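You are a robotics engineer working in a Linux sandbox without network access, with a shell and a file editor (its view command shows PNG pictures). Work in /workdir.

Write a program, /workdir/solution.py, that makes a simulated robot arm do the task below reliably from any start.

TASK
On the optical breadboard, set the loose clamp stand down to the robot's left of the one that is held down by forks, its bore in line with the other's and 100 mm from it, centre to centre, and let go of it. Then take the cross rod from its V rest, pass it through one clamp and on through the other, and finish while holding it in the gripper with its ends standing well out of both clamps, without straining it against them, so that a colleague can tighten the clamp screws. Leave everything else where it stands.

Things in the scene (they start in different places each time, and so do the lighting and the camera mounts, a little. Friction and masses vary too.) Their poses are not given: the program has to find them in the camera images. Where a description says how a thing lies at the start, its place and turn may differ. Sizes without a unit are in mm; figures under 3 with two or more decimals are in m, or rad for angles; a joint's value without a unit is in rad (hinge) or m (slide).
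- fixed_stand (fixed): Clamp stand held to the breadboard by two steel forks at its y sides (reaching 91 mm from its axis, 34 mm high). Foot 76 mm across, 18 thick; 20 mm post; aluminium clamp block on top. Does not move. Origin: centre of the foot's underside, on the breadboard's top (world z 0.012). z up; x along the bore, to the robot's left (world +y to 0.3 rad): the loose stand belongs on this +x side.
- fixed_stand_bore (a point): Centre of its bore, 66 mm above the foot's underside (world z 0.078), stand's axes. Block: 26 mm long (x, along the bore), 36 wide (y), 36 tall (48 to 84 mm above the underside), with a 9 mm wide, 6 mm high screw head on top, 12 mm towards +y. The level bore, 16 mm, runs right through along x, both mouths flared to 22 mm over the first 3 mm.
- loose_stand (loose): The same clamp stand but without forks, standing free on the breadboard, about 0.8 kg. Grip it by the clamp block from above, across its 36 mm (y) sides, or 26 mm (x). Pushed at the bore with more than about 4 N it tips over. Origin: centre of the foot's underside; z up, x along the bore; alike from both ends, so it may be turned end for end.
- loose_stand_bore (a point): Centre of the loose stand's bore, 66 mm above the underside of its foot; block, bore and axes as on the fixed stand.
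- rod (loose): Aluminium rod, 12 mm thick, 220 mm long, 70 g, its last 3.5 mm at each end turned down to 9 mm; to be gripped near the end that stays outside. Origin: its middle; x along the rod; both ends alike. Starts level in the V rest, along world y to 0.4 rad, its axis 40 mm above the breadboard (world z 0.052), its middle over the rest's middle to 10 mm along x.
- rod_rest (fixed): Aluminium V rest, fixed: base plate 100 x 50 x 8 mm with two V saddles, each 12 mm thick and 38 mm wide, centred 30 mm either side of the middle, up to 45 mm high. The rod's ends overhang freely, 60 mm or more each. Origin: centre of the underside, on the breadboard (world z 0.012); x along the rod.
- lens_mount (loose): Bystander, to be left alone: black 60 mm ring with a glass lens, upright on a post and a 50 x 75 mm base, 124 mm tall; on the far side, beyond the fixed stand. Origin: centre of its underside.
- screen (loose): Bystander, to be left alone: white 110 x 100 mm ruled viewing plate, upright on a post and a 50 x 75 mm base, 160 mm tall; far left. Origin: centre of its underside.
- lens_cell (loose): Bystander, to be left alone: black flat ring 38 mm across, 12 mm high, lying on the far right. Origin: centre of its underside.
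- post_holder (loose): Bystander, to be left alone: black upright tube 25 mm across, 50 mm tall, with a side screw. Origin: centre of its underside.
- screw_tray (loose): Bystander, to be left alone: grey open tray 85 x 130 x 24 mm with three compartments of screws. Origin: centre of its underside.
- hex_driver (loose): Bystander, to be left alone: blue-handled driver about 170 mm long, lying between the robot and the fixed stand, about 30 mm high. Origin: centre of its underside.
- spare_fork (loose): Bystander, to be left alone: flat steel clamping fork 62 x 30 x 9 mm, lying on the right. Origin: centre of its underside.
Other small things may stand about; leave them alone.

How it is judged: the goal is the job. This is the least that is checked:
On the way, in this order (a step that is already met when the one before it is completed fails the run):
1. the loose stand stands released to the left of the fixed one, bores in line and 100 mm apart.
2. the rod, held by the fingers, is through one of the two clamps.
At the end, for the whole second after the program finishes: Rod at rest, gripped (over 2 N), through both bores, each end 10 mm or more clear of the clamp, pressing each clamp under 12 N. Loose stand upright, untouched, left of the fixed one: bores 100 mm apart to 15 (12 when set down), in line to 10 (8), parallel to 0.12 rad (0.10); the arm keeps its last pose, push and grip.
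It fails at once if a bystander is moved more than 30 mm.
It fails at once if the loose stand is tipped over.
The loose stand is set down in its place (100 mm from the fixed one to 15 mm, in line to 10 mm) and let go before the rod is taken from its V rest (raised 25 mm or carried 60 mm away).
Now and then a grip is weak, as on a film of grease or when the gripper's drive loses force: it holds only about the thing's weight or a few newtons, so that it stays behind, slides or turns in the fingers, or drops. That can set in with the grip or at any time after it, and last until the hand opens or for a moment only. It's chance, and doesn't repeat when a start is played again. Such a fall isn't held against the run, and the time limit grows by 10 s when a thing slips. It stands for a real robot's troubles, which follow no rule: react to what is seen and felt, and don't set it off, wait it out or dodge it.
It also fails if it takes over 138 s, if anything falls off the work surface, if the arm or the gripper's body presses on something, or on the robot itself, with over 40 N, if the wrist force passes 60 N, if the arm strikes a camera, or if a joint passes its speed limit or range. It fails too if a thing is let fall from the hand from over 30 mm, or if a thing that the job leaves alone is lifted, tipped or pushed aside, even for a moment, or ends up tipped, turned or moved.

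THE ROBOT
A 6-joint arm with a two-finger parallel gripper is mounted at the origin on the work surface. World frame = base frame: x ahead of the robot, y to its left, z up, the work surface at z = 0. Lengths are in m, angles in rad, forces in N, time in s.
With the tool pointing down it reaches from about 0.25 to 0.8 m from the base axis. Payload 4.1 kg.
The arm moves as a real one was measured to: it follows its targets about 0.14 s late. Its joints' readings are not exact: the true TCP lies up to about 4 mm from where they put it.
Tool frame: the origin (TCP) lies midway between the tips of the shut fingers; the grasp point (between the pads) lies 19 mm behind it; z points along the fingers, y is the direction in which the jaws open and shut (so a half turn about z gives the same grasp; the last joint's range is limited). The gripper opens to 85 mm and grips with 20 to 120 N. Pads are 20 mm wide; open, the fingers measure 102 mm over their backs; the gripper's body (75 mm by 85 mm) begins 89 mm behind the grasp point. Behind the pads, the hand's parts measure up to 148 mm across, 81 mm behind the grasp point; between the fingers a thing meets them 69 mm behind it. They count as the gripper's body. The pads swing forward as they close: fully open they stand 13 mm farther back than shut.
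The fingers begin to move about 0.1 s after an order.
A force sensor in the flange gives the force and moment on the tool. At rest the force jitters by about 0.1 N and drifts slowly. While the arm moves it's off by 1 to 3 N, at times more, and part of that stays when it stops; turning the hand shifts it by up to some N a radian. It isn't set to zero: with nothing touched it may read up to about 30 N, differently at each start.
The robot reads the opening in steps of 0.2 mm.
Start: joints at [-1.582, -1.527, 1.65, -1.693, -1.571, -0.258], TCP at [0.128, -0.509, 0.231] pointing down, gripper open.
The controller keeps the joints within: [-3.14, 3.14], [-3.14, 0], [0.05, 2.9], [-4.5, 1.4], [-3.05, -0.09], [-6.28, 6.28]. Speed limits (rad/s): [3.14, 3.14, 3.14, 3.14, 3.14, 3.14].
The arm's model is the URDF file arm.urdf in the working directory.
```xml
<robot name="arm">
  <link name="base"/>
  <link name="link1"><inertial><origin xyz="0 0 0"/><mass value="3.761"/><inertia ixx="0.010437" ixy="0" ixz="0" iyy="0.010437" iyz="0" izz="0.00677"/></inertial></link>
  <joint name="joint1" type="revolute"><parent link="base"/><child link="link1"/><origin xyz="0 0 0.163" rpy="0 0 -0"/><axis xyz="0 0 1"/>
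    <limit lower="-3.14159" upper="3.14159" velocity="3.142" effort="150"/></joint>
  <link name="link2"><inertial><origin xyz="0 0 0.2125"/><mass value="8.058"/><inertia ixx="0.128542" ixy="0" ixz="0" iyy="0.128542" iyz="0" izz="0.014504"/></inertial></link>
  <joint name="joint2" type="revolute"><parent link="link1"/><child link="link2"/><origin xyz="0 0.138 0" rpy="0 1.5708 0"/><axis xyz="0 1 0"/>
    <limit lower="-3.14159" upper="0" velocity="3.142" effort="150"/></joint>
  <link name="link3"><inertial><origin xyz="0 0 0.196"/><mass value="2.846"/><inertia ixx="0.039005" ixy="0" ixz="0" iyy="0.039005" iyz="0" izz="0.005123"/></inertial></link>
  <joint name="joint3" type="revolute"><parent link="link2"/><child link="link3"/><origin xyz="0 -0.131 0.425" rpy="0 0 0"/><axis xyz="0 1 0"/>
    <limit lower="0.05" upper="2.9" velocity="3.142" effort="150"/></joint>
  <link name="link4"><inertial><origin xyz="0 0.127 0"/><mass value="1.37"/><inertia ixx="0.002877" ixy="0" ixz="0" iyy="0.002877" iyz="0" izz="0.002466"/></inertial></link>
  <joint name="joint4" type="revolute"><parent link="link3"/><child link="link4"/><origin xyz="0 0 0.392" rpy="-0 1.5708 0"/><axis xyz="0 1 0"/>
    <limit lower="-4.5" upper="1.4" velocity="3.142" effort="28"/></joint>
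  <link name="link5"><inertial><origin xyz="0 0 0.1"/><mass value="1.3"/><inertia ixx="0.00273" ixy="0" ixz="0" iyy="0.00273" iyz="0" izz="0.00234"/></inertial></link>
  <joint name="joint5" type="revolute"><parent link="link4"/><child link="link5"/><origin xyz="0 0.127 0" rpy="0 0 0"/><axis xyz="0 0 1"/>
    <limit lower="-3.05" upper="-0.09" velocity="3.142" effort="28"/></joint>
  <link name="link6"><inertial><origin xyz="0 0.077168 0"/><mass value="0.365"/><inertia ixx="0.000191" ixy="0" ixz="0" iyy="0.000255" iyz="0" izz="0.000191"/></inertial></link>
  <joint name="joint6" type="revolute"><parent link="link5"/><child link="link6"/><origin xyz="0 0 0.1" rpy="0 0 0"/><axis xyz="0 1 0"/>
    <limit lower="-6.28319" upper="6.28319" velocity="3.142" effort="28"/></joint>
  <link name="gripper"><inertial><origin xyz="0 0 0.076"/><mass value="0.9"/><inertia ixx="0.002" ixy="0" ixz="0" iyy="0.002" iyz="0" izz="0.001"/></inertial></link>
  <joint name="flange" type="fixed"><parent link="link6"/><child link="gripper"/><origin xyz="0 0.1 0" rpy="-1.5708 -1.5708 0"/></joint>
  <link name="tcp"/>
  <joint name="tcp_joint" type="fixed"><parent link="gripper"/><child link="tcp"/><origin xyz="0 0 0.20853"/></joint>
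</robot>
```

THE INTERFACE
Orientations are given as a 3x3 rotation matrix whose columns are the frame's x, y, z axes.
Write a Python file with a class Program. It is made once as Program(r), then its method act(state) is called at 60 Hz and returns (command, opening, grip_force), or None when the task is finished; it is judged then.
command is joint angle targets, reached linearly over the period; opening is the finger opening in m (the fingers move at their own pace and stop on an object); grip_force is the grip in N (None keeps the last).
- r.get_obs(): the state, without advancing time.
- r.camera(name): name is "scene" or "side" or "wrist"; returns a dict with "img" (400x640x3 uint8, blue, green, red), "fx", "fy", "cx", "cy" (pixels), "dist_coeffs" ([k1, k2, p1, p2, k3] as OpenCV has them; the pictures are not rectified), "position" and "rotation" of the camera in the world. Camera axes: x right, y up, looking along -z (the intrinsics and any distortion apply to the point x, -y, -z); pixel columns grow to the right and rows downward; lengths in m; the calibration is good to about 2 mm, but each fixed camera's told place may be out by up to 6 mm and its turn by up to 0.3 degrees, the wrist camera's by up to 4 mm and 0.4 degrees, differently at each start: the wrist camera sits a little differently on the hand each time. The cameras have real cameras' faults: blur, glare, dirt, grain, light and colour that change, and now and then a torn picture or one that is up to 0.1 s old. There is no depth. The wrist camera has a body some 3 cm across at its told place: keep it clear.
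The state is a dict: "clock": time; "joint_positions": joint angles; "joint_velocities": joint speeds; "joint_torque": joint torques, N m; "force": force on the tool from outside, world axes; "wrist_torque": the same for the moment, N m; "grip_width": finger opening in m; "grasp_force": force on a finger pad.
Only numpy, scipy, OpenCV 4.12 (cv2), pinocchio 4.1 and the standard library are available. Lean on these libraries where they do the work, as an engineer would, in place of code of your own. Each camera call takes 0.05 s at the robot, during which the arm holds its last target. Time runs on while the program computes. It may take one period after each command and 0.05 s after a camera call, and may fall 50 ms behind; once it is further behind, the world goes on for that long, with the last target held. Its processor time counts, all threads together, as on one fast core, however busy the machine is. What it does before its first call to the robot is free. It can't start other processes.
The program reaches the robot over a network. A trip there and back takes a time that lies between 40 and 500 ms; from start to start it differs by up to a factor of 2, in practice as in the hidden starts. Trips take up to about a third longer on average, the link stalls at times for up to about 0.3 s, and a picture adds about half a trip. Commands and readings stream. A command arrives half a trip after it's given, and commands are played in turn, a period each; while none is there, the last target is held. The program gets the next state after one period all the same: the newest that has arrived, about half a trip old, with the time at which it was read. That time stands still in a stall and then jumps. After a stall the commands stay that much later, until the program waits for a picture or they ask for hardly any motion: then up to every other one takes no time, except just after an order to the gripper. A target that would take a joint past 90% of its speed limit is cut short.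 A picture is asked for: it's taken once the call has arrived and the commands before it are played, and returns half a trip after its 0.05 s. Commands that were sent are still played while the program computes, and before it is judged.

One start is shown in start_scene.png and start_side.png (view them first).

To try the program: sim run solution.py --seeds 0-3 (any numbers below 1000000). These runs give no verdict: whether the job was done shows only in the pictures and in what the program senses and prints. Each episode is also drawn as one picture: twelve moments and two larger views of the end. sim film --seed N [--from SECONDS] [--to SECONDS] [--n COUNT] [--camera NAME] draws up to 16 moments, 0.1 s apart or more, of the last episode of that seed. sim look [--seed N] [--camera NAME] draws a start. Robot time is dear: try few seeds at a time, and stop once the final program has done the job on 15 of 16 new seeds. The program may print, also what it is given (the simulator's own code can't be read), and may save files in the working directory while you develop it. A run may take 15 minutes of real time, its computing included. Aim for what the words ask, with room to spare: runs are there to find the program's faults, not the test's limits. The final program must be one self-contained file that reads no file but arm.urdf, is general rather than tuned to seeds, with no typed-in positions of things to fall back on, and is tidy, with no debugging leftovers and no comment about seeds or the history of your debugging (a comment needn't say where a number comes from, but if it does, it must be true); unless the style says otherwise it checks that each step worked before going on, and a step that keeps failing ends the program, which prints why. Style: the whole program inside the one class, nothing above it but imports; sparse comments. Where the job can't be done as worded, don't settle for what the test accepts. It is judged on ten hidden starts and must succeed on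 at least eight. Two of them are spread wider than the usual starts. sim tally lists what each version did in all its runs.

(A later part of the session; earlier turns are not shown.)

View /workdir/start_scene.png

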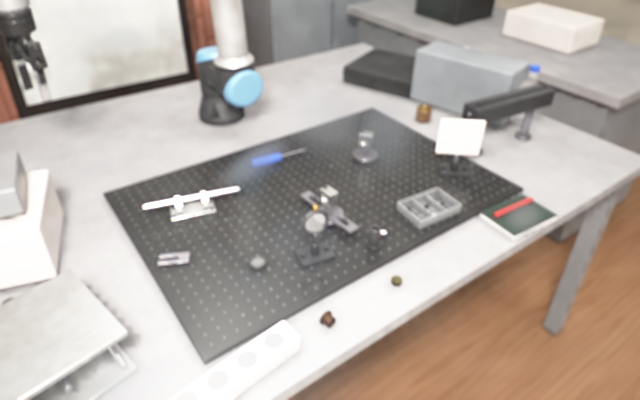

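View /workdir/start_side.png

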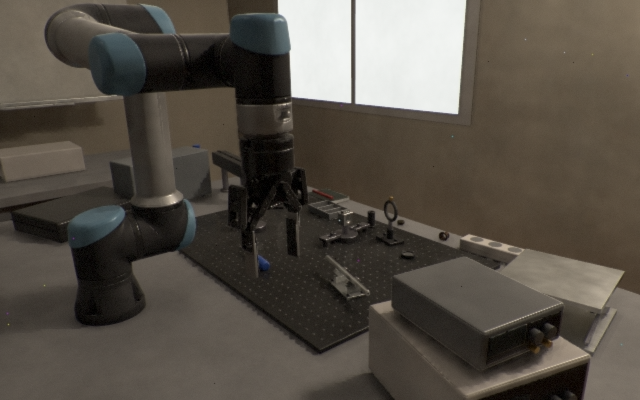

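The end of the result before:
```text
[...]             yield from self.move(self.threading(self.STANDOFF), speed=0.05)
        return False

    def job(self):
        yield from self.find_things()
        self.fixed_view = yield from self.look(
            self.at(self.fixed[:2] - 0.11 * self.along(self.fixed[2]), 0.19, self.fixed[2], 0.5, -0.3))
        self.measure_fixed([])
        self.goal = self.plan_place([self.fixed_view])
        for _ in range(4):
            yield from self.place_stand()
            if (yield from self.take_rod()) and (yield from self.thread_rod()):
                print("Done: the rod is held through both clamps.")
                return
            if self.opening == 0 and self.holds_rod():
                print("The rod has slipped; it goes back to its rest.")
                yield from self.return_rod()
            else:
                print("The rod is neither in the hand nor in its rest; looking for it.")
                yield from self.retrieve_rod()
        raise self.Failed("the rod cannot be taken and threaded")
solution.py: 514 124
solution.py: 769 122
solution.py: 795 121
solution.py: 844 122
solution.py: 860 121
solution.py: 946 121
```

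```bash
cd /workdir && cat -n solution.py | sed -n 1,520p
```

```bash
cd /workdir && cat -n solution.py | sed -n 520,1020p
```

```text
     1	from collections import deque
     2	from types import SimpleNamespace
     3	
     4	import cv2
     5	import numpy as np
     6	import pinocchio as pin
     7	from scipy.optimize import least_squares
     8	from scipy.spatial.transform import Rotation
     9	
    10	
    11	class Program:
    12	    """Lines the loose clamp stand up with the fixed one and threads the rod through both.
    13	
    14	    All places are in the frame of the breadboard's hole grid, against which the wrist pictures
    15	    refine the joint offsets and the camera mount. A hand pose is (x, y, z, heading, tilt, roll) of
    16	    the pinch point between the pads; a thing's pose is (x, y, heading). The rod is held with the
    17	    hand leaning back, which brings its tip into the wrist camera's view.
    18	    """
    19	
    20	    class Failed(Exception):
    21	        pass
    22	
    23	    RATE, CELL = 60, 0.002
    24	    BOARD, HOLE_PITCH = 0.012, 0.025
    25	    FOOT_TOP, FORK_TOP, BORE, BLOCK_TOP, REST_AXIS = 0.030, 0.0385, 0.078, 0.096, 0.052
    26	    SPACING, HALF_BLOCK, FOOT_RADIUS = 0.100, 0.013, 0.038
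    27	    HALF_ROD, ROD_RADIUS = 0.110, 0.006
    28	    PINCH, REACH = 0.012, 0.200
    29	    LEANS = np.radians([45, 37, 30, 22, 10])
    30	    STAND_HOLD, STAND_LIFT = 0.072, 0.055
    31	    STAND_GRIP, ROD_GRIP = 50.0, 70.0
    32	    CARRY_HEIGHT, DANGLE_HEIGHT = 0.15, 0.32
    33	    OPEN, STANDOFF = 0.085, -0.040
    34	    UP = np.array([0, 0, 1.0, 0, 0, 0])
    35	    # Half sizes along tool x and y, and from where to where behind the TCP
    36	    HAND_BOXES = [(0.011, 0.036, 0, 0.05), (0.02, 0.06, 0.04, 0.08), (0.02, 0.074, 0.07, 0.125),
    37	                  (0.0375, 0.0425, 0.108, 0.21)]
    38	    # Pixels of the wrist picture that the open hand covers
    39	    HAND_OUTLINE = [(0, 318), (120, 296), (160, 270), (228, 222), (250, 222), (250, 345), (390, 345),
    40	                    (390, 222), (415, 222), (485, 270), (520, 296), (640, 318), (640, 400), (0, 400)]
    41	
    42	    def __init__(self, r):
    43	        cv2.setNumThreads(1)
    44	        self.robot = r
    45	        self.model = pin.buildModelFromUrdf("arm.urdf")
    46	        self.data = self.model.createData()
    47	        self.tcp = self.model.getFrameId("tcp")
    48	        self.calibration = np.zeros(14)
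    49	        self.mount = self.lattice = None
    50	        self.views = []
    51	        self.state = r.get_obs()
    52	        self.q = np.array(self.state["joint_positions"])
    53	        self.opening, self.grip = self.OPEN, self.STAND_GRIP
    54	        self.wrenches = deque(maxlen=6)
    55	        self.fixed = self.loose = self.rest = self.goal = self.fixed_view = None
    56	        self.driver = np.zeros((0, 2))
    57	        self.middle = self.grasp = self.line = self.unloaded = None
    58	        self.lean, self.roll = self.LEANS[0], 0.0
    59	        self.droop, self.skews, self.nudge = 0.0, [], np.zeros(3)
    60	        self.steps = self.job()
    61	
    62	    def act(self, state):
    63	        self.state = state
    64	        self.wrenches.append(np.r_[state["force"], state["wrist_torque"]])
    65	        try:
    66	            next(self.steps)
    67	        except StopIteration:
    68	            return None
    69	        except self.Failed as reason:
    70	            print("Stopped:", reason)
    71	            return None
    72	        return self.q, self.opening, self.grip
    73	
    74	    # Kinematics
    75	
    76	    def nominal(self, q):
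    77	        pin.framesForwardKinematics(self.model, self.data, q)
    78	        return self.data.oMf[self.tcp].copy()
    79	
    80	    def tool(self, q, calibration=None):
    81	        c = self.calibration if calibration is None else calibration
    82	        frame = self.nominal(q + c[:6])
    83	        frame.translation[:2] += c[12:]
    84	        return frame
    85	
    86	    def eye(self, q, calibration=None):
    87	        c = self.calibration if calibration is None else calibration
    88	        return self.tool(q, c) * self.mount * pin.exp6(c[6:12])
    89	
    90	    @staticmethod
    91	    def at(place, z, heading, tilt=0.0, roll=0.0):
    92	        return np.array([place[0], place[1], z, heading, tilt, roll])
    93	
    94	    def frame(self, pose):
    95	        turn = pin.rpy.rpyToMatrix(pose[5], 0, pose[3]) @ pin.rpy.rpyToMatrix(np.pi, -pose[4], 0)
    96	        return pin.SE3(turn, pose[:3] + self.PINCH * turn[:, 2])
    97	
    98	    def pose(self, q=None):
    99	        q = self.q if q is None else np.array(q)
   100	        frame = self.tool(q)
   101	        heading, roll, pitch = Rotation.from_matrix(frame.rotation * [1, -1, -1]).as_euler("ZXY")
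   102	        heading = self.nearest(heading, q[0] - q[5], 2 * np.pi)
   103	        return np.r_[frame.translation - self.PINCH * frame.rotation[:, 2], heading, -pitch, roll]
   104	
   105	    def solve(self, pose, q):
   106	        goal = self.frame(pose)
   107	        for _ in range(20):
   108	            error = pin.log6(self.tool(q).actInv(goal)).vector
   109	            if np.linalg.norm(error) < 1e-6:
   110	                return q
   111	            jacobian = pin.computeFrameJacobian(self.model, self.data, q + self.calibration[:6], self.tcp)
   112	            q = q + np.linalg.solve(jacobian, error)
   113	        raise self.Failed(f"the arm cannot reach {np.round(pose, 3)}")
   114	
   115	    def in_reach(self, pose, elbow=0.5):
   116	        q = np.array([0, -1.5, 1.9, -1.97, -np.pi / 2, -pose[3]])
   117	        try:
   118	            for step in np.linspace(self.pose(q), pose, 25):
   119	                q = self.solve(step, q)
   120	        except self.Failed:
   121	            return False
   122	        return elbow < q[2] < 2.8
   123	
   124	    def raised(self, pose, height):
   125	        """The pose at this height, or as near below it as the arm reaches."""
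   126	        options = [np.r_[pose[:2], z, pose[3:]] for z in np.linspace(height, 0.135, 7)]
   127	        return next((p for p in options if self.in_reach(p)), options[-1])
   128	
   129	    @staticmethod
   130	    def nearest(angle, reference, period):
   131	        return reference + (angle - reference + period / 2) % period - period / 2
   132	
   133	    @staticmethod
   134	    def along(heading):
   135	        return np.array([np.cos(heading), np.sin(heading)])
   136	
   137	    # Motion and touch
   138	
   139	    def wait(self, seconds, until=None):
   140	        for _ in range(int(seconds * self.RATE)):
   141	            yield
   142	            if until and until():
   143	                return True
   144	        return False
   145	
   146	    def move(self, *poses, speed=0.35, turn=1.7, stop=None):
   147	        """Runs through the poses with rounded corners; returns True if stop() cut it short."""
   148	        knots = np.array([self.pose(), *poses])
   149	        legs = np.diff(knots, axis=0)
   150	        spans = np.maximum(np.linalg.norm(legs[:, :3], axis=1) / speed, np.linalg.norm(legs[:, 3:], axis=1) / turn)
   151	        times = np.r_[0, np.cumsum(spans + 1e-3)] * self.RATE
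   152	        window = np.hanning(int(min(12 + 70 * speed, 36)))
   153	        ticks = np.arange(-len(window), times[-1] + len(window))
   154	        path = [np.convolve(np.interp(ticks, times, k), window / window.sum(), "valid") for k in knots.T]
   155	        for pose in np.transpose(path):
   156	            start, goal = self.q, self.solve(pose, self.q)
   157	            count = int(np.abs(goal - start).max() * self.RATE / 2.3) + 1
   158	            for share in np.arange(1, count + 1) / count:
   159	                self.q = start + share * (goal - start)
   160	                yield
   161	                if stop and stop():
   162	                    return True
   163	        return False
   164	
   165	    def arrived(self):
   166	        return (np.abs(self.state["joint_positions"] - self.q).max() < 0.003
   167	                and np.abs(self.state["joint_velocities"]).max() < 0.004)
   168	
   169	    def feel_towards(self, pose, speed, touched):
   170	        """A guarded move. Readings come late, so on a touch the arm goes back to where it was felt."""
   171	        if not (yield from self.move(pose, speed=speed, stop=touched)):
   172	            yield from self.wait(1.5, lambda: touched() or self.arrived())
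   173	            if not touched():
   174	                return False
   175	        yield from self.move(self.pose(self.state["joint_positions"]), speed=0.05)
   176	        return True
   177	
   178	    def wrench(self):
   179	        return np.mean(self.wrenches, axis=0)
   180	
   181	    def firm(self):
   182	        return self.state["grasp_force"] > 0.5 * self.grip
   183	
   184	    def close(self, grip, narrowest, widest):
   185	        yield from self.wait(0.15)
   186	        self.opening, self.grip = 0.0, grip
   187	        yield from self.wait(2.0, self.firm)
   188	        yield from self.wait(0.15)
   189	        return self.firm() and narrowest < self.state["grip_width"] < widest
   190	
   191	    def release(self, opening):
   192	        yield from self.wait(0.15)
   193	        self.opening = opening
   194	        if not (yield from self.wait(3.0, lambda: self.state["grip_width"] > min(opening - 0.01, 0.045))):
   195	            raise self.Failed("the gripper does not open")
   196	
   197	    # Pictures and calibration
   198	
   199	    def unpack(self, shot, q):
   200	        grey = cv2.cvtColor(shot["img"], cv2.COLOR_BGR2GRAY).astype(np.float32)
   201	        matrix = np.array([[shot["fx"], 0, shot["cx"]], [0, shot["fy"], shot["cy"]], [0, 0, 1]])
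   202	        told = pin.SE3(np.array(shot["rotation"]) * [1, -1, -1], np.array(shot["position"]))
   203	        if self.mount is None:
   204	            self.mount = self.nominal(q).actInv(told)
   205	        clear = np.ones(grey.shape, np.float32)
   206	        if self.opening == self.OPEN:
   207	            cv2.fillPoly(clear, [np.array(self.HAND_OUTLINE)], 0)
   208	        return SimpleNamespace(img=shot["img"], grey=grey, matrix=matrix, lens=np.array(shot["dist_coeffs"]), q=q,
   209	                               clear=clear, eye=self.eye(q), slopes={})
   210	
   211	    @staticmethod
   212	    def project(view, points):
   213	        local = (points - view.eye.translation).astype(np.float32) @ view.eye.rotation.astype(np.float32)
   214	        depth = np.maximum(local[..., 2], 1e-3)
   215	        x, y = local[..., 0] / depth, local[..., 1] / depth
   216	        r2 = np.minimum(x * x + y * y, 1.5)
   217	        k1, k2, p1, p2, k3 = view.lens.astype(np.float32)
   218	        gain = 1 + r2 * (k1 + r2 * (k2 + r2 * k3))
   219	        fx, _, cx, _, fy, cy = view.matrix[:2].astype(np.float32).ravel()
   220	        return (fx * (x * gain + 2 * p1 * x * y + p2 * (r2 + 2 * x * x)) + cx,
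   221	                fy * (y * gain + 2 * p2 * x * y + p1 * (r2 + 2 * y * y)) + cy)
   222	
   223	    @staticmethod
   224	    def rays(view, pixels):
   225	        flat = cv2.undistortPoints(np.array(pixels, float).reshape(-1, 1, 2), view.matrix, view.lens)[:, 0]
   226	        return np.c_[flat, np.ones(len(flat))]
   227	
   228	    @staticmethod
   229	    def on_plane(eye, rays, height):
   230	        rays = rays @ eye.rotation.T
   231	        return eye.translation + rays * (height - eye.translation[2]) / rays[:, 2:]
   232	
   233	    def spots(self, view):
   234	        size = max(1.0, 0.72 / view.eye.translation[2])
   235	        blob = cv2.GaussianBlur(view.grey, (0, 0), size) - cv2.GaussianBlur(view.grey, (0, 0), 2 * size)
   236	        peaks = (blob == cv2.dilate(blob, np.ones((9, 9)))) & (blob > 1) & (view.clear > 0)
   237	        y, x = np.array(np.nonzero(peaks[4:-4, 4:-4])) + 4
   238	        dx, dy = (blob[y, x + 1] - blob[y, x - 1]) / 2, (blob[y + 1, x] - blob[y - 1, x]) / 2
   239	        xx, yy = blob[y, x + 1] + blob[y, x - 1] - 2 * blob[y, x], blob[y + 1, x] + blob[y - 1, x] - 2 * blob[y, x]
   240	        xy = (blob[y + 1, x + 1] + blob[y - 1, x - 1] - blob[y + 1, x - 1] - blob[y - 1, x + 1]) / 4
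   241	        keep = xx * yy - xy ** 2 > 0.19 * (xx + yy) ** 2
   242	        return np.c_[x[keep] - dx[keep] / xx[keep], y[keep] - dy[keep] / yy[keep]]
   243	
   244	    def register(self, view):
   245	        """Finds the camera's pose from the hole grid and recalibrates; False if the grid is not seen."""
   246	        pixels = self.spots(view)
   247	        if len(pixels) < 40:
   248	            return False
   249	        rays, eye, pitch = self.rays(view, pixels), view.eye.copy(), self.HOLE_PITCH
   250	        places = self.on_plane(eye, rays, self.BOARD)
   251	        phase = np.angle(np.exp(2j * np.pi * places[:, :2] / pitch).sum(axis=0)) * pitch / (2 * np.pi)
   252	        lattice = self.lattice if self.views else phase
   253	        eye.translation[:2] -= self.nearest(phase - lattice, 0, pitch)
   254	        for tolerance in (0.005, 0.003, 0.0015, 0.001, 0.001):
   255	            places = self.on_plane(eye, rays, self.BOARD)
   256	            holes = np.c_[self.nearest(lattice, places[:, :2], pitch), places[:, 2]]
   257	            keep = np.linalg.norm(holes - places, axis=1) < tolerance
   258	            if keep.sum() < 30:
   259	                return False
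   260	            back = eye.inverse()
   261	            seen, jacobian = cv2.projectPoints(holes[keep] @ back.rotation.T + back.translation, np.zeros(3),
   262	                                               np.zeros(3), view.matrix, view.lens)
   263	            misfit = pixels[keep] - seen[:, 0]
   264	            weight = np.repeat((1 + (misfit ** 2).sum(axis=1) / (500 * tolerance) ** 2) ** -0.5, 2)
   265	            jacobian = -jacobian[:, [3, 4, 5, 0, 1, 2]] * weight[:, None]
   266	            eye = eye * pin.exp6(np.linalg.lstsq(jacobian, misfit.ravel() * weight, rcond=None)[0])
   267	        spread = 0.5 ** 2 * np.linalg.inv(jacobian.T @ jacobian) + np.diag([5e-5] * 3 + [1e-4] * 3) ** 2
   268	        view.measured, view.weight, view.holes = eye, np.linalg.cholesky(np.linalg.inv(spread)).T, holes[keep]
   269	        self.lattice = lattice
   270	        self.views.append(view)
   271	
   272	        def misfits(c):
   273	            terms = [v.weight @ pin.log6(v.measured.actInv(self.eye(v.q, c))).vector for v in self.views]
   274	            return np.concatenate([*terms, c / 0.004])
   275	
   276	        self.calibration = least_squares(misfits, self.calibration, x_scale=1e-3, loss="soft_l1", f_scale=2,
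   277	                                         max_nfev=25).x
   278	        for v in self.views:
   279	            v.eye = self.eye(v.q)
   280	        return True
   281	
   282	    def snap(self):
   283	        yield from self.wait(0.35)
   284	        for _ in range(4):
   285	            shot = self.robot.camera("wrist")
   286	            yield from self.wait(0.1)
   287	            if np.abs(self.state["joint_velocities"]).max() < 0.01:
   288	                return self.unpack(shot, np.array(self.state["joint_positions"]))
   289	        raise self.Failed("the arm does not come to rest")
   290	
   291	    def look(self, *poses):
   292	        if poses:
   293	            yield from self.move(*poses)
   294	        for _ in range(2):
   295	            view = yield from self.snap()
   296	            if self.register(view) or len(self.views) > 4:
   297	                return view
   298	        raise self.Failed("the breadboard's holes cannot be seen")
   299	
   300	    def over(self, place, heading, short=0.0, height=0.19):
   301	        """The upright hand pose that has the camera above a place, or some way short of it."""
   302	        return self.at(place[:2] - (self.mount.translation[0] + short) * self.along(heading), height, heading)
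   303	
   304	    # Finding things by their edges
   305	
   306	    @staticmethod
   307	    def segments(*ends, count=10):
   308	        """Points on straight edges, and the edges' directions."""
   309	        a, b = np.array(ends, float).transpose(1, 0, 2)
   310	        share = np.linspace(0.08, 0.92, count)[:, None, None]
   311	        direction = (b - a) / np.linalg.norm(b - a, axis=1, keepdims=True)
   312	        return np.hstack([(a + share * (b - a)).reshape(-1, 3), np.tile(direction, (count, 1))])
   313	
   314	    def rectangle(self, x, y, z, count=10):
   315	        corners = [(x, y, z), (-x, y, z), (-x, -y, z), (x, -y, z)]
   316	        return self.segments(*zip(corners, corners[1:] + corners[:1]), count=count)
   317	
   318	    def foot_edges(self):
   319	        a = np.linspace(0, 2 * np.pi, 60, endpoint=False)
   320	        return np.c_[0.0376 * np.cos(a), 0.0376 * np.sin(a), 0 * a + self.FOOT_TOP, -np.sin(a), np.cos(a), 0 * a]
   321	
   322	    def block_edges(self):
   323	        return self.rectangle(0.0127, 0.0177, self.BLOCK_TOP, 12)
   324	
   325	    def stand_edges(self):
   326	        return np.vstack([self.foot_edges(), self.block_edges()])
   327	
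   328	    def fork_edges(self):
   329	        z = self.FORK_TOP
   330	        path = np.array([(0.015, 0.04, z), (0.015, 0.0915, z), (-0.015, 0.0915, z), (-0.015, 0.04, z)])
   331	        return np.vstack([self.segments(*zip(p, p[1:])) for p in (path, path * [-1, -1, 1])])
   332	
   333	    def tray_edges(self):
   334	        top = self.BOARD + 0.024
   335	        # The compartments are darker than their walls, so their edges run the other way
   336	        wells = [self.rectangle(0.0197, 0.040, top, 8) * [1, 1, 1, -1, -1, -1] + [x, 0, 0, 0, 0, 0]
   337	                 for x in (-0.0425, 0, 0.0425)]
   338	        return np.vstack([self.rectangle(0.065, 0.0425, top, 24), *wells])
   339	
   340	    def plate_edges(self):
   341	        return self.rectangle(0.050, 0.025, self.BOARD + 0.008, 24)
   342	
   343	    @staticmethod
   344	    def slope_field(grey, blur):
   345	        """The brightness gradient, scaled by its size round about so that faint edges count too."""
   346	        smooth = cv2.GaussianBlur(grey, (0, 0), blur)
   347	        slope = np.dstack([cv2.Sobel(smooth, -1, 1, 0), cv2.Sobel(smooth, -1, 0, 1)]) / 8
   348	        level = cv2.GaussianBlur(np.hypot(slope[..., 0], slope[..., 1]), (0, 0), 2.5 * blur)
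   349	        return slope / (level + 2 / blur)[..., None]
   350	
   351	    def evidence(self, view, points, directions, blur, reverse=0.3):
   352	        """How clearly each point lies on an edge that runs along its direction, bright on the left."""
   353	        if blur not in view.slopes:
   354	            view.slopes[blur] = self.slope_field(view.grey, blur) * view.clear[..., None]
   355	        u, v = self.project(view, points)
   356	        du, dv = np.subtract(self.project(view, points + 1e-3 * directions), (u, v))
   357	        gx, gy = cv2.remap(view.slopes[blur], u, v, cv2.INTER_CUBIC).transpose(2, 0, 1)
   358	        across = gx * dv - gy * du
   359	        return (np.maximum(across, -reverse * across) - np.abs(gx * du + gy * dv)) / (np.hypot(du, dv) + 1e-9)
   360	
   361	    def match(self, views, edges, poses, blur=0.8):
   362	        """Mean edge evidence for each pose (x, y, heading), with its height above the board if given."""
   363	        poses = np.atleast_2d(poses)
   364	        c, s = np.cos(poses[:, 2:3]), np.sin(poses[:, 2:3])
   365	        points, directions = (np.dstack([c * x - s * y, s * x + c * y, 0 * c + z])
   366	                              for x, y, z in (edges.T[:3], edges.T[3:]))
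   367	        points[..., :2] += poses[:, None, :2]
   368	        points[..., 2] += poses[:, 3:].sum(axis=1, keepdims=True)
   369	        return np.mean([self.evidence(v, points, directions, blur).mean(axis=1) for v in views], axis=0)
   370	
   371	    @staticmethod
   372	    def climb(score, start, reach, levels=4):
   373	        """Coarse-to-fine grid search for the highest score(candidates, blur)."""
   374	        best, reach = np.array(start, float), np.array(reach, float)
   375	        for level in range(levels):
   376	            steps = np.linspace(-1, 1, 5 if level else 9)
   377	            grid = np.meshgrid(*[steps * r if r else [0] for r in reach])
   378	            candidates = best + np.stack(grid, axis=-1).reshape(-1, len(best))
   379	            scores = score(candidates, 0.8 if level else 1.4)
   380	            best, reach = candidates[np.argmax(scores)], reach / (2.5 if level else 3.5)
   381	        return best, scores.max()
   382	
   383	    def fit(self, views, edges, start, reach):
   384	        return self.climb(lambda poses, blur: self.match(views, edges, poses, blur), start, reach, 5)
   385	
   386	    def plan_view(self, views, height):
   387	        """The pictures laid onto a level plane over the board: x, y, and (grey, seen) for each."""
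   388	        low, high = self.board_extent() + [[-0.007], [0.007]]
   389	        x, y = np.meshgrid(*[np.arange(a, b, self.CELL) for a, b in zip(low, high)])
   390	        layers = []
   391	        for view in views:
   392	            pixels = self.project(view, np.dstack([x, y, 0 * x + height]))
   393	            layers.append((cv2.remap(view.grey, *pixels, cv2.INTER_LINEAR, borderMode=cv2.BORDER_REPLICATE),
   394	                           cv2.erode(cv2.remap(view.clear, *pixels, cv2.INTER_NEAREST), np.ones((5, 5)))))
   395	        return x, y, layers
   396	
   397	    def board_extent(self):
   398	        return np.percentile(np.vstack([v.holes[:, :2] for v in self.views]), [0.5, 99.5], axis=0)
   399	
   400	    def scan(self, views, edges, headings, count):
   401	        """Seeks a flat outline all over the board; returns the best few poses."""
   402	        x, y, layers = self.plan_view(views, edges[0, 2])
   403	        slopes = [self.slope_field(grey, 0.8) @ [1, 1j] * seen for grey, seen in layers]
   404	        field = sum(s ** 2 / (np.abs(s) + 1e-6) for s in slopes) / (sum(seen for _, seen in layers) + 0.3)
   405	        field = field.astype(np.complex64)
   406	        half = int(np.hypot(edges[:, 0], edges[:, 1]).max() / self.CELL) + 2
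   407	        scores = []
   408	        for heading in headings:
   409	            at = (edges[:, :2] @ [1, 1j]) * np.exp(1j * heading) / self.CELL + half * (1 + 1j)
   410	            kernel = np.zeros((2 * half + 1, 2 * half + 1), np.complex64)
   411	            np.add.at(kernel, (np.rint(at.imag).astype(int), np.rint(at.real).astype(int)),
   412	                      -((edges[:, 3:5] @ [1, 1j]) * np.exp(1j * heading)) ** 2 / len(edges))
   413	            scores.append(sum(cv2.filter2D(part(field), -1, part(kernel), borderType=cv2.BORDER_CONSTANT)
   414	                              for part in (np.real, np.imag)))
   415	        best, turned, found = np.max(scores, axis=0), np.argmax(scores, axis=0), []
   416	        for _ in range(count):
   417	            i = np.unravel_index(np.argmax(best), best.shape)
   418	            found.append(np.array([x[i], y[i], headings[turned[i]]]))
   419	            best[np.hypot(x - x[i], y - y[i]) < 0.07] = -np.inf
   420	        return found
   421	
   422	    def best_heading(self, views, edges, place):
   423	        poses = np.array([(*place[:2], a) for a in np.arange(0, np.pi, 0.025)])
   424	        scores = self.match(views, edges, poses, 1.4)
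   425	        return poses[np.argmax(scores)], scores.max()
   426	
   427	    def match_end(self, view, ends, axes, blur):
   428	        """Edge evidence for rod ends at the given points, pointing along the given axes."""
   429	        side = np.cross(axes, ends - view.eye.translation)
   430	        side /= np.linalg.norm(side, axis=1, keepdims=True)
   431	        up = np.cross(side, axes)
   432	        up *= np.sign(((view.eye.translation - ends) * up).sum(axis=1, keepdims=True))
   433	        a = np.linspace(-0.9, 0.9, 9)[:, None, None]
   434	        rim = ends + 0.0045 * (np.cos(a) * up + np.sin(a) * side)
   435	        return self.evidence(view, rim, np.cos(a) * side - np.sin(a) * up, blur, 1).mean(axis=0)
   436	
   437	    def find_driver(self, views):
   438	        """Points along the blue-handled driver, its shaft allowed for on either side."""
   439	        points = []
   440	        for view in views:
   441	            blue, green, red = cv2.blur(view.img, (3, 3)).transpose(2, 0, 1).astype(float)
   442	            rows, columns = np.nonzero((blue > 1.5 * red + 10) & (blue > 1.25 * green))
   443	            if len(rows) > 100:
   444	                points.append(self.on_plane(view.eye, self.rays(view, np.c_[columns, rows]), 0.03)[:, :2])
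   445	        if points:
   446	            points = np.vstack(points)
   447	            middle = np.median(points, axis=0)
   448	            axis = np.linalg.svd(points[np.linalg.norm(points - middle, axis=1) < 0.06] - middle, False)[2][0]
   449	            self.driver = middle + np.linspace(-0.12, 0.12, 17)[:, None] * axis
   450	
   451	    def low_things(self):
   452	        forks = self.fixed[:2] + np.linspace(-0.08, 0.08, 9)[:, None] * self.along(self.fixed[2] + np.pi / 2)
   453	        rest = self.rest[:2] + np.linspace(-0.11, 0.11, 13)[:, None] * self.along(self.rest[2])
   454	        return np.vstack([self.driver, forks, rest])
   455	
   456	    def survey(self, shift=0.0):
   457	        views = []
   458	        for x, y in ((0.38, -0.22), (0.46, 0.0), (0.38, 0.22)):
   459	            views.append((yield from self.look(self.at((x + shift, y), 0.39, 0, 0.1))))
   460	        return views
   461	
   462	    def find_things(self):
   463	        for shift in (0.0, 0.06):
   464	            views = yield from self.survey(shift)
   465	            feet = self.scan(views, self.foot_edges(), [0], 3)
   466	            fixed, forked = max((self.best_heading(views, self.fork_edges(), f) for f in feet), key=lambda f: f[1])
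   467	            loose, footed = self.pick_foot(views, feet, fixed)
   468	            plates = self.scan(views, self.plate_edges(), np.pi / 2 + np.arange(-0.6, 0.61, 0.05), 3)
   469	            rest, plated = max((self.fit(views, self.plate_edges(), p, (0.003, 0.003, 0.03)) for p in plates),
   470	                               key=lambda p: p[1])
   471	            if forked > 0.3 and footed > 0.3 and plated > 0.3:
   472	                self.fixed, self.loose, self.rest = fixed, np.r_[loose[:2], fixed[2]], rest
   473	                self.find_driver(views)
   474	                return
   475	        raise self.Failed("the two stands and the V rest cannot all be found")
   476	
   477	    def pick_foot(self, views, feet, fixed):
   478	        fits = [self.fit(views, self.foot_edges(), foot, (0.004, 0.004, 0)) for foot in feet
   479	                if np.linalg.norm(foot[:2] - fixed[:2]) > 0.05]
   480	        return max(fits, key=lambda f: f[1])
   481	
   482	    def measure_fixed(self, views):
   483	        edges = np.vstack([self.stand_edges(), self.fork_edges()])
   484	        self.fixed, score = self.fit([self.fixed_view, *views], edges, self.fixed, (0.004, 0.004, 0.04))
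   485	        if score < 0.3:
   486	            raise self.Failed("the fixed stand cannot be measured")
   487	
   488	    def measure_loose(self):
   489	        for lost in (False, True):
   490	            if lost:
   491	                views = yield from self.survey()
   492	                self.loose[:2] = self.pick_foot(views, self.scan(views, self.foot_edges(), [0], 3), self.fixed)[0][:2]
   493	            first = yield from self.look(self.over(self.loose, self.loose[2], 0.04))
   494	            foot, score = self.pick_foot([first], self.scan([first], self.foot_edges(), [0], 3), self.fixed)
   495	            if score < 0.4:
   496	                continue
   497	            views = [first]
   498	            for needed in (1.0, 0.4):
   499	                rough = self.best_heading(views, self.block_edges(), foot)[0]
   500	                self.loose, score = self.fit(views, self.stand_edges(), rough, (0.003, 0.003, 0.05))
   501	                self.loose[2] = self.nearest(self.loose[2], self.fixed[2], np.pi)
   502	                if score > needed:
   503	                    return views
   504	                if len(views) == 1:
   505	                    views.append((yield from self.look(self.over(foot, self.loose[2]))))
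   506	        raise self.Failed("the loose stand is not seen standing upright")
   507	
   508	    # The loose stand
   509	
   510	    def plan_place(self, views):
   511	        """The loose stand's place, eased off the screw tray by a few millimetres at most."""
   512	        half = np.array([0.065, 0.0425])
   513	        rim = self.tray_edges()
   514	        trays = [self.fit(views, rim, p, (0.004, 0.004, 0.05)) for p in self.scan(views, rim, np.arange(0, np.pi, 0.06), 3)]
   515	        tray, score = max(trays, key=lambda t: t[1])
   516	        bore, aside = self.along(self.fixed[2]), self.along(self.fixed[2] + np.pi / 2)
   517	        shifts = sorted(((a, b) for a in np.linspace(-0.003, 0.003, 7) for b in np.linspace(-0.002, 0.002, 5)),
   518	                        key=np.linalg.norm)
   519	        for a, b in shifts:
   520	            place = self.fixed[:2] + (self.SPACING + a) * bore + b * aside
```

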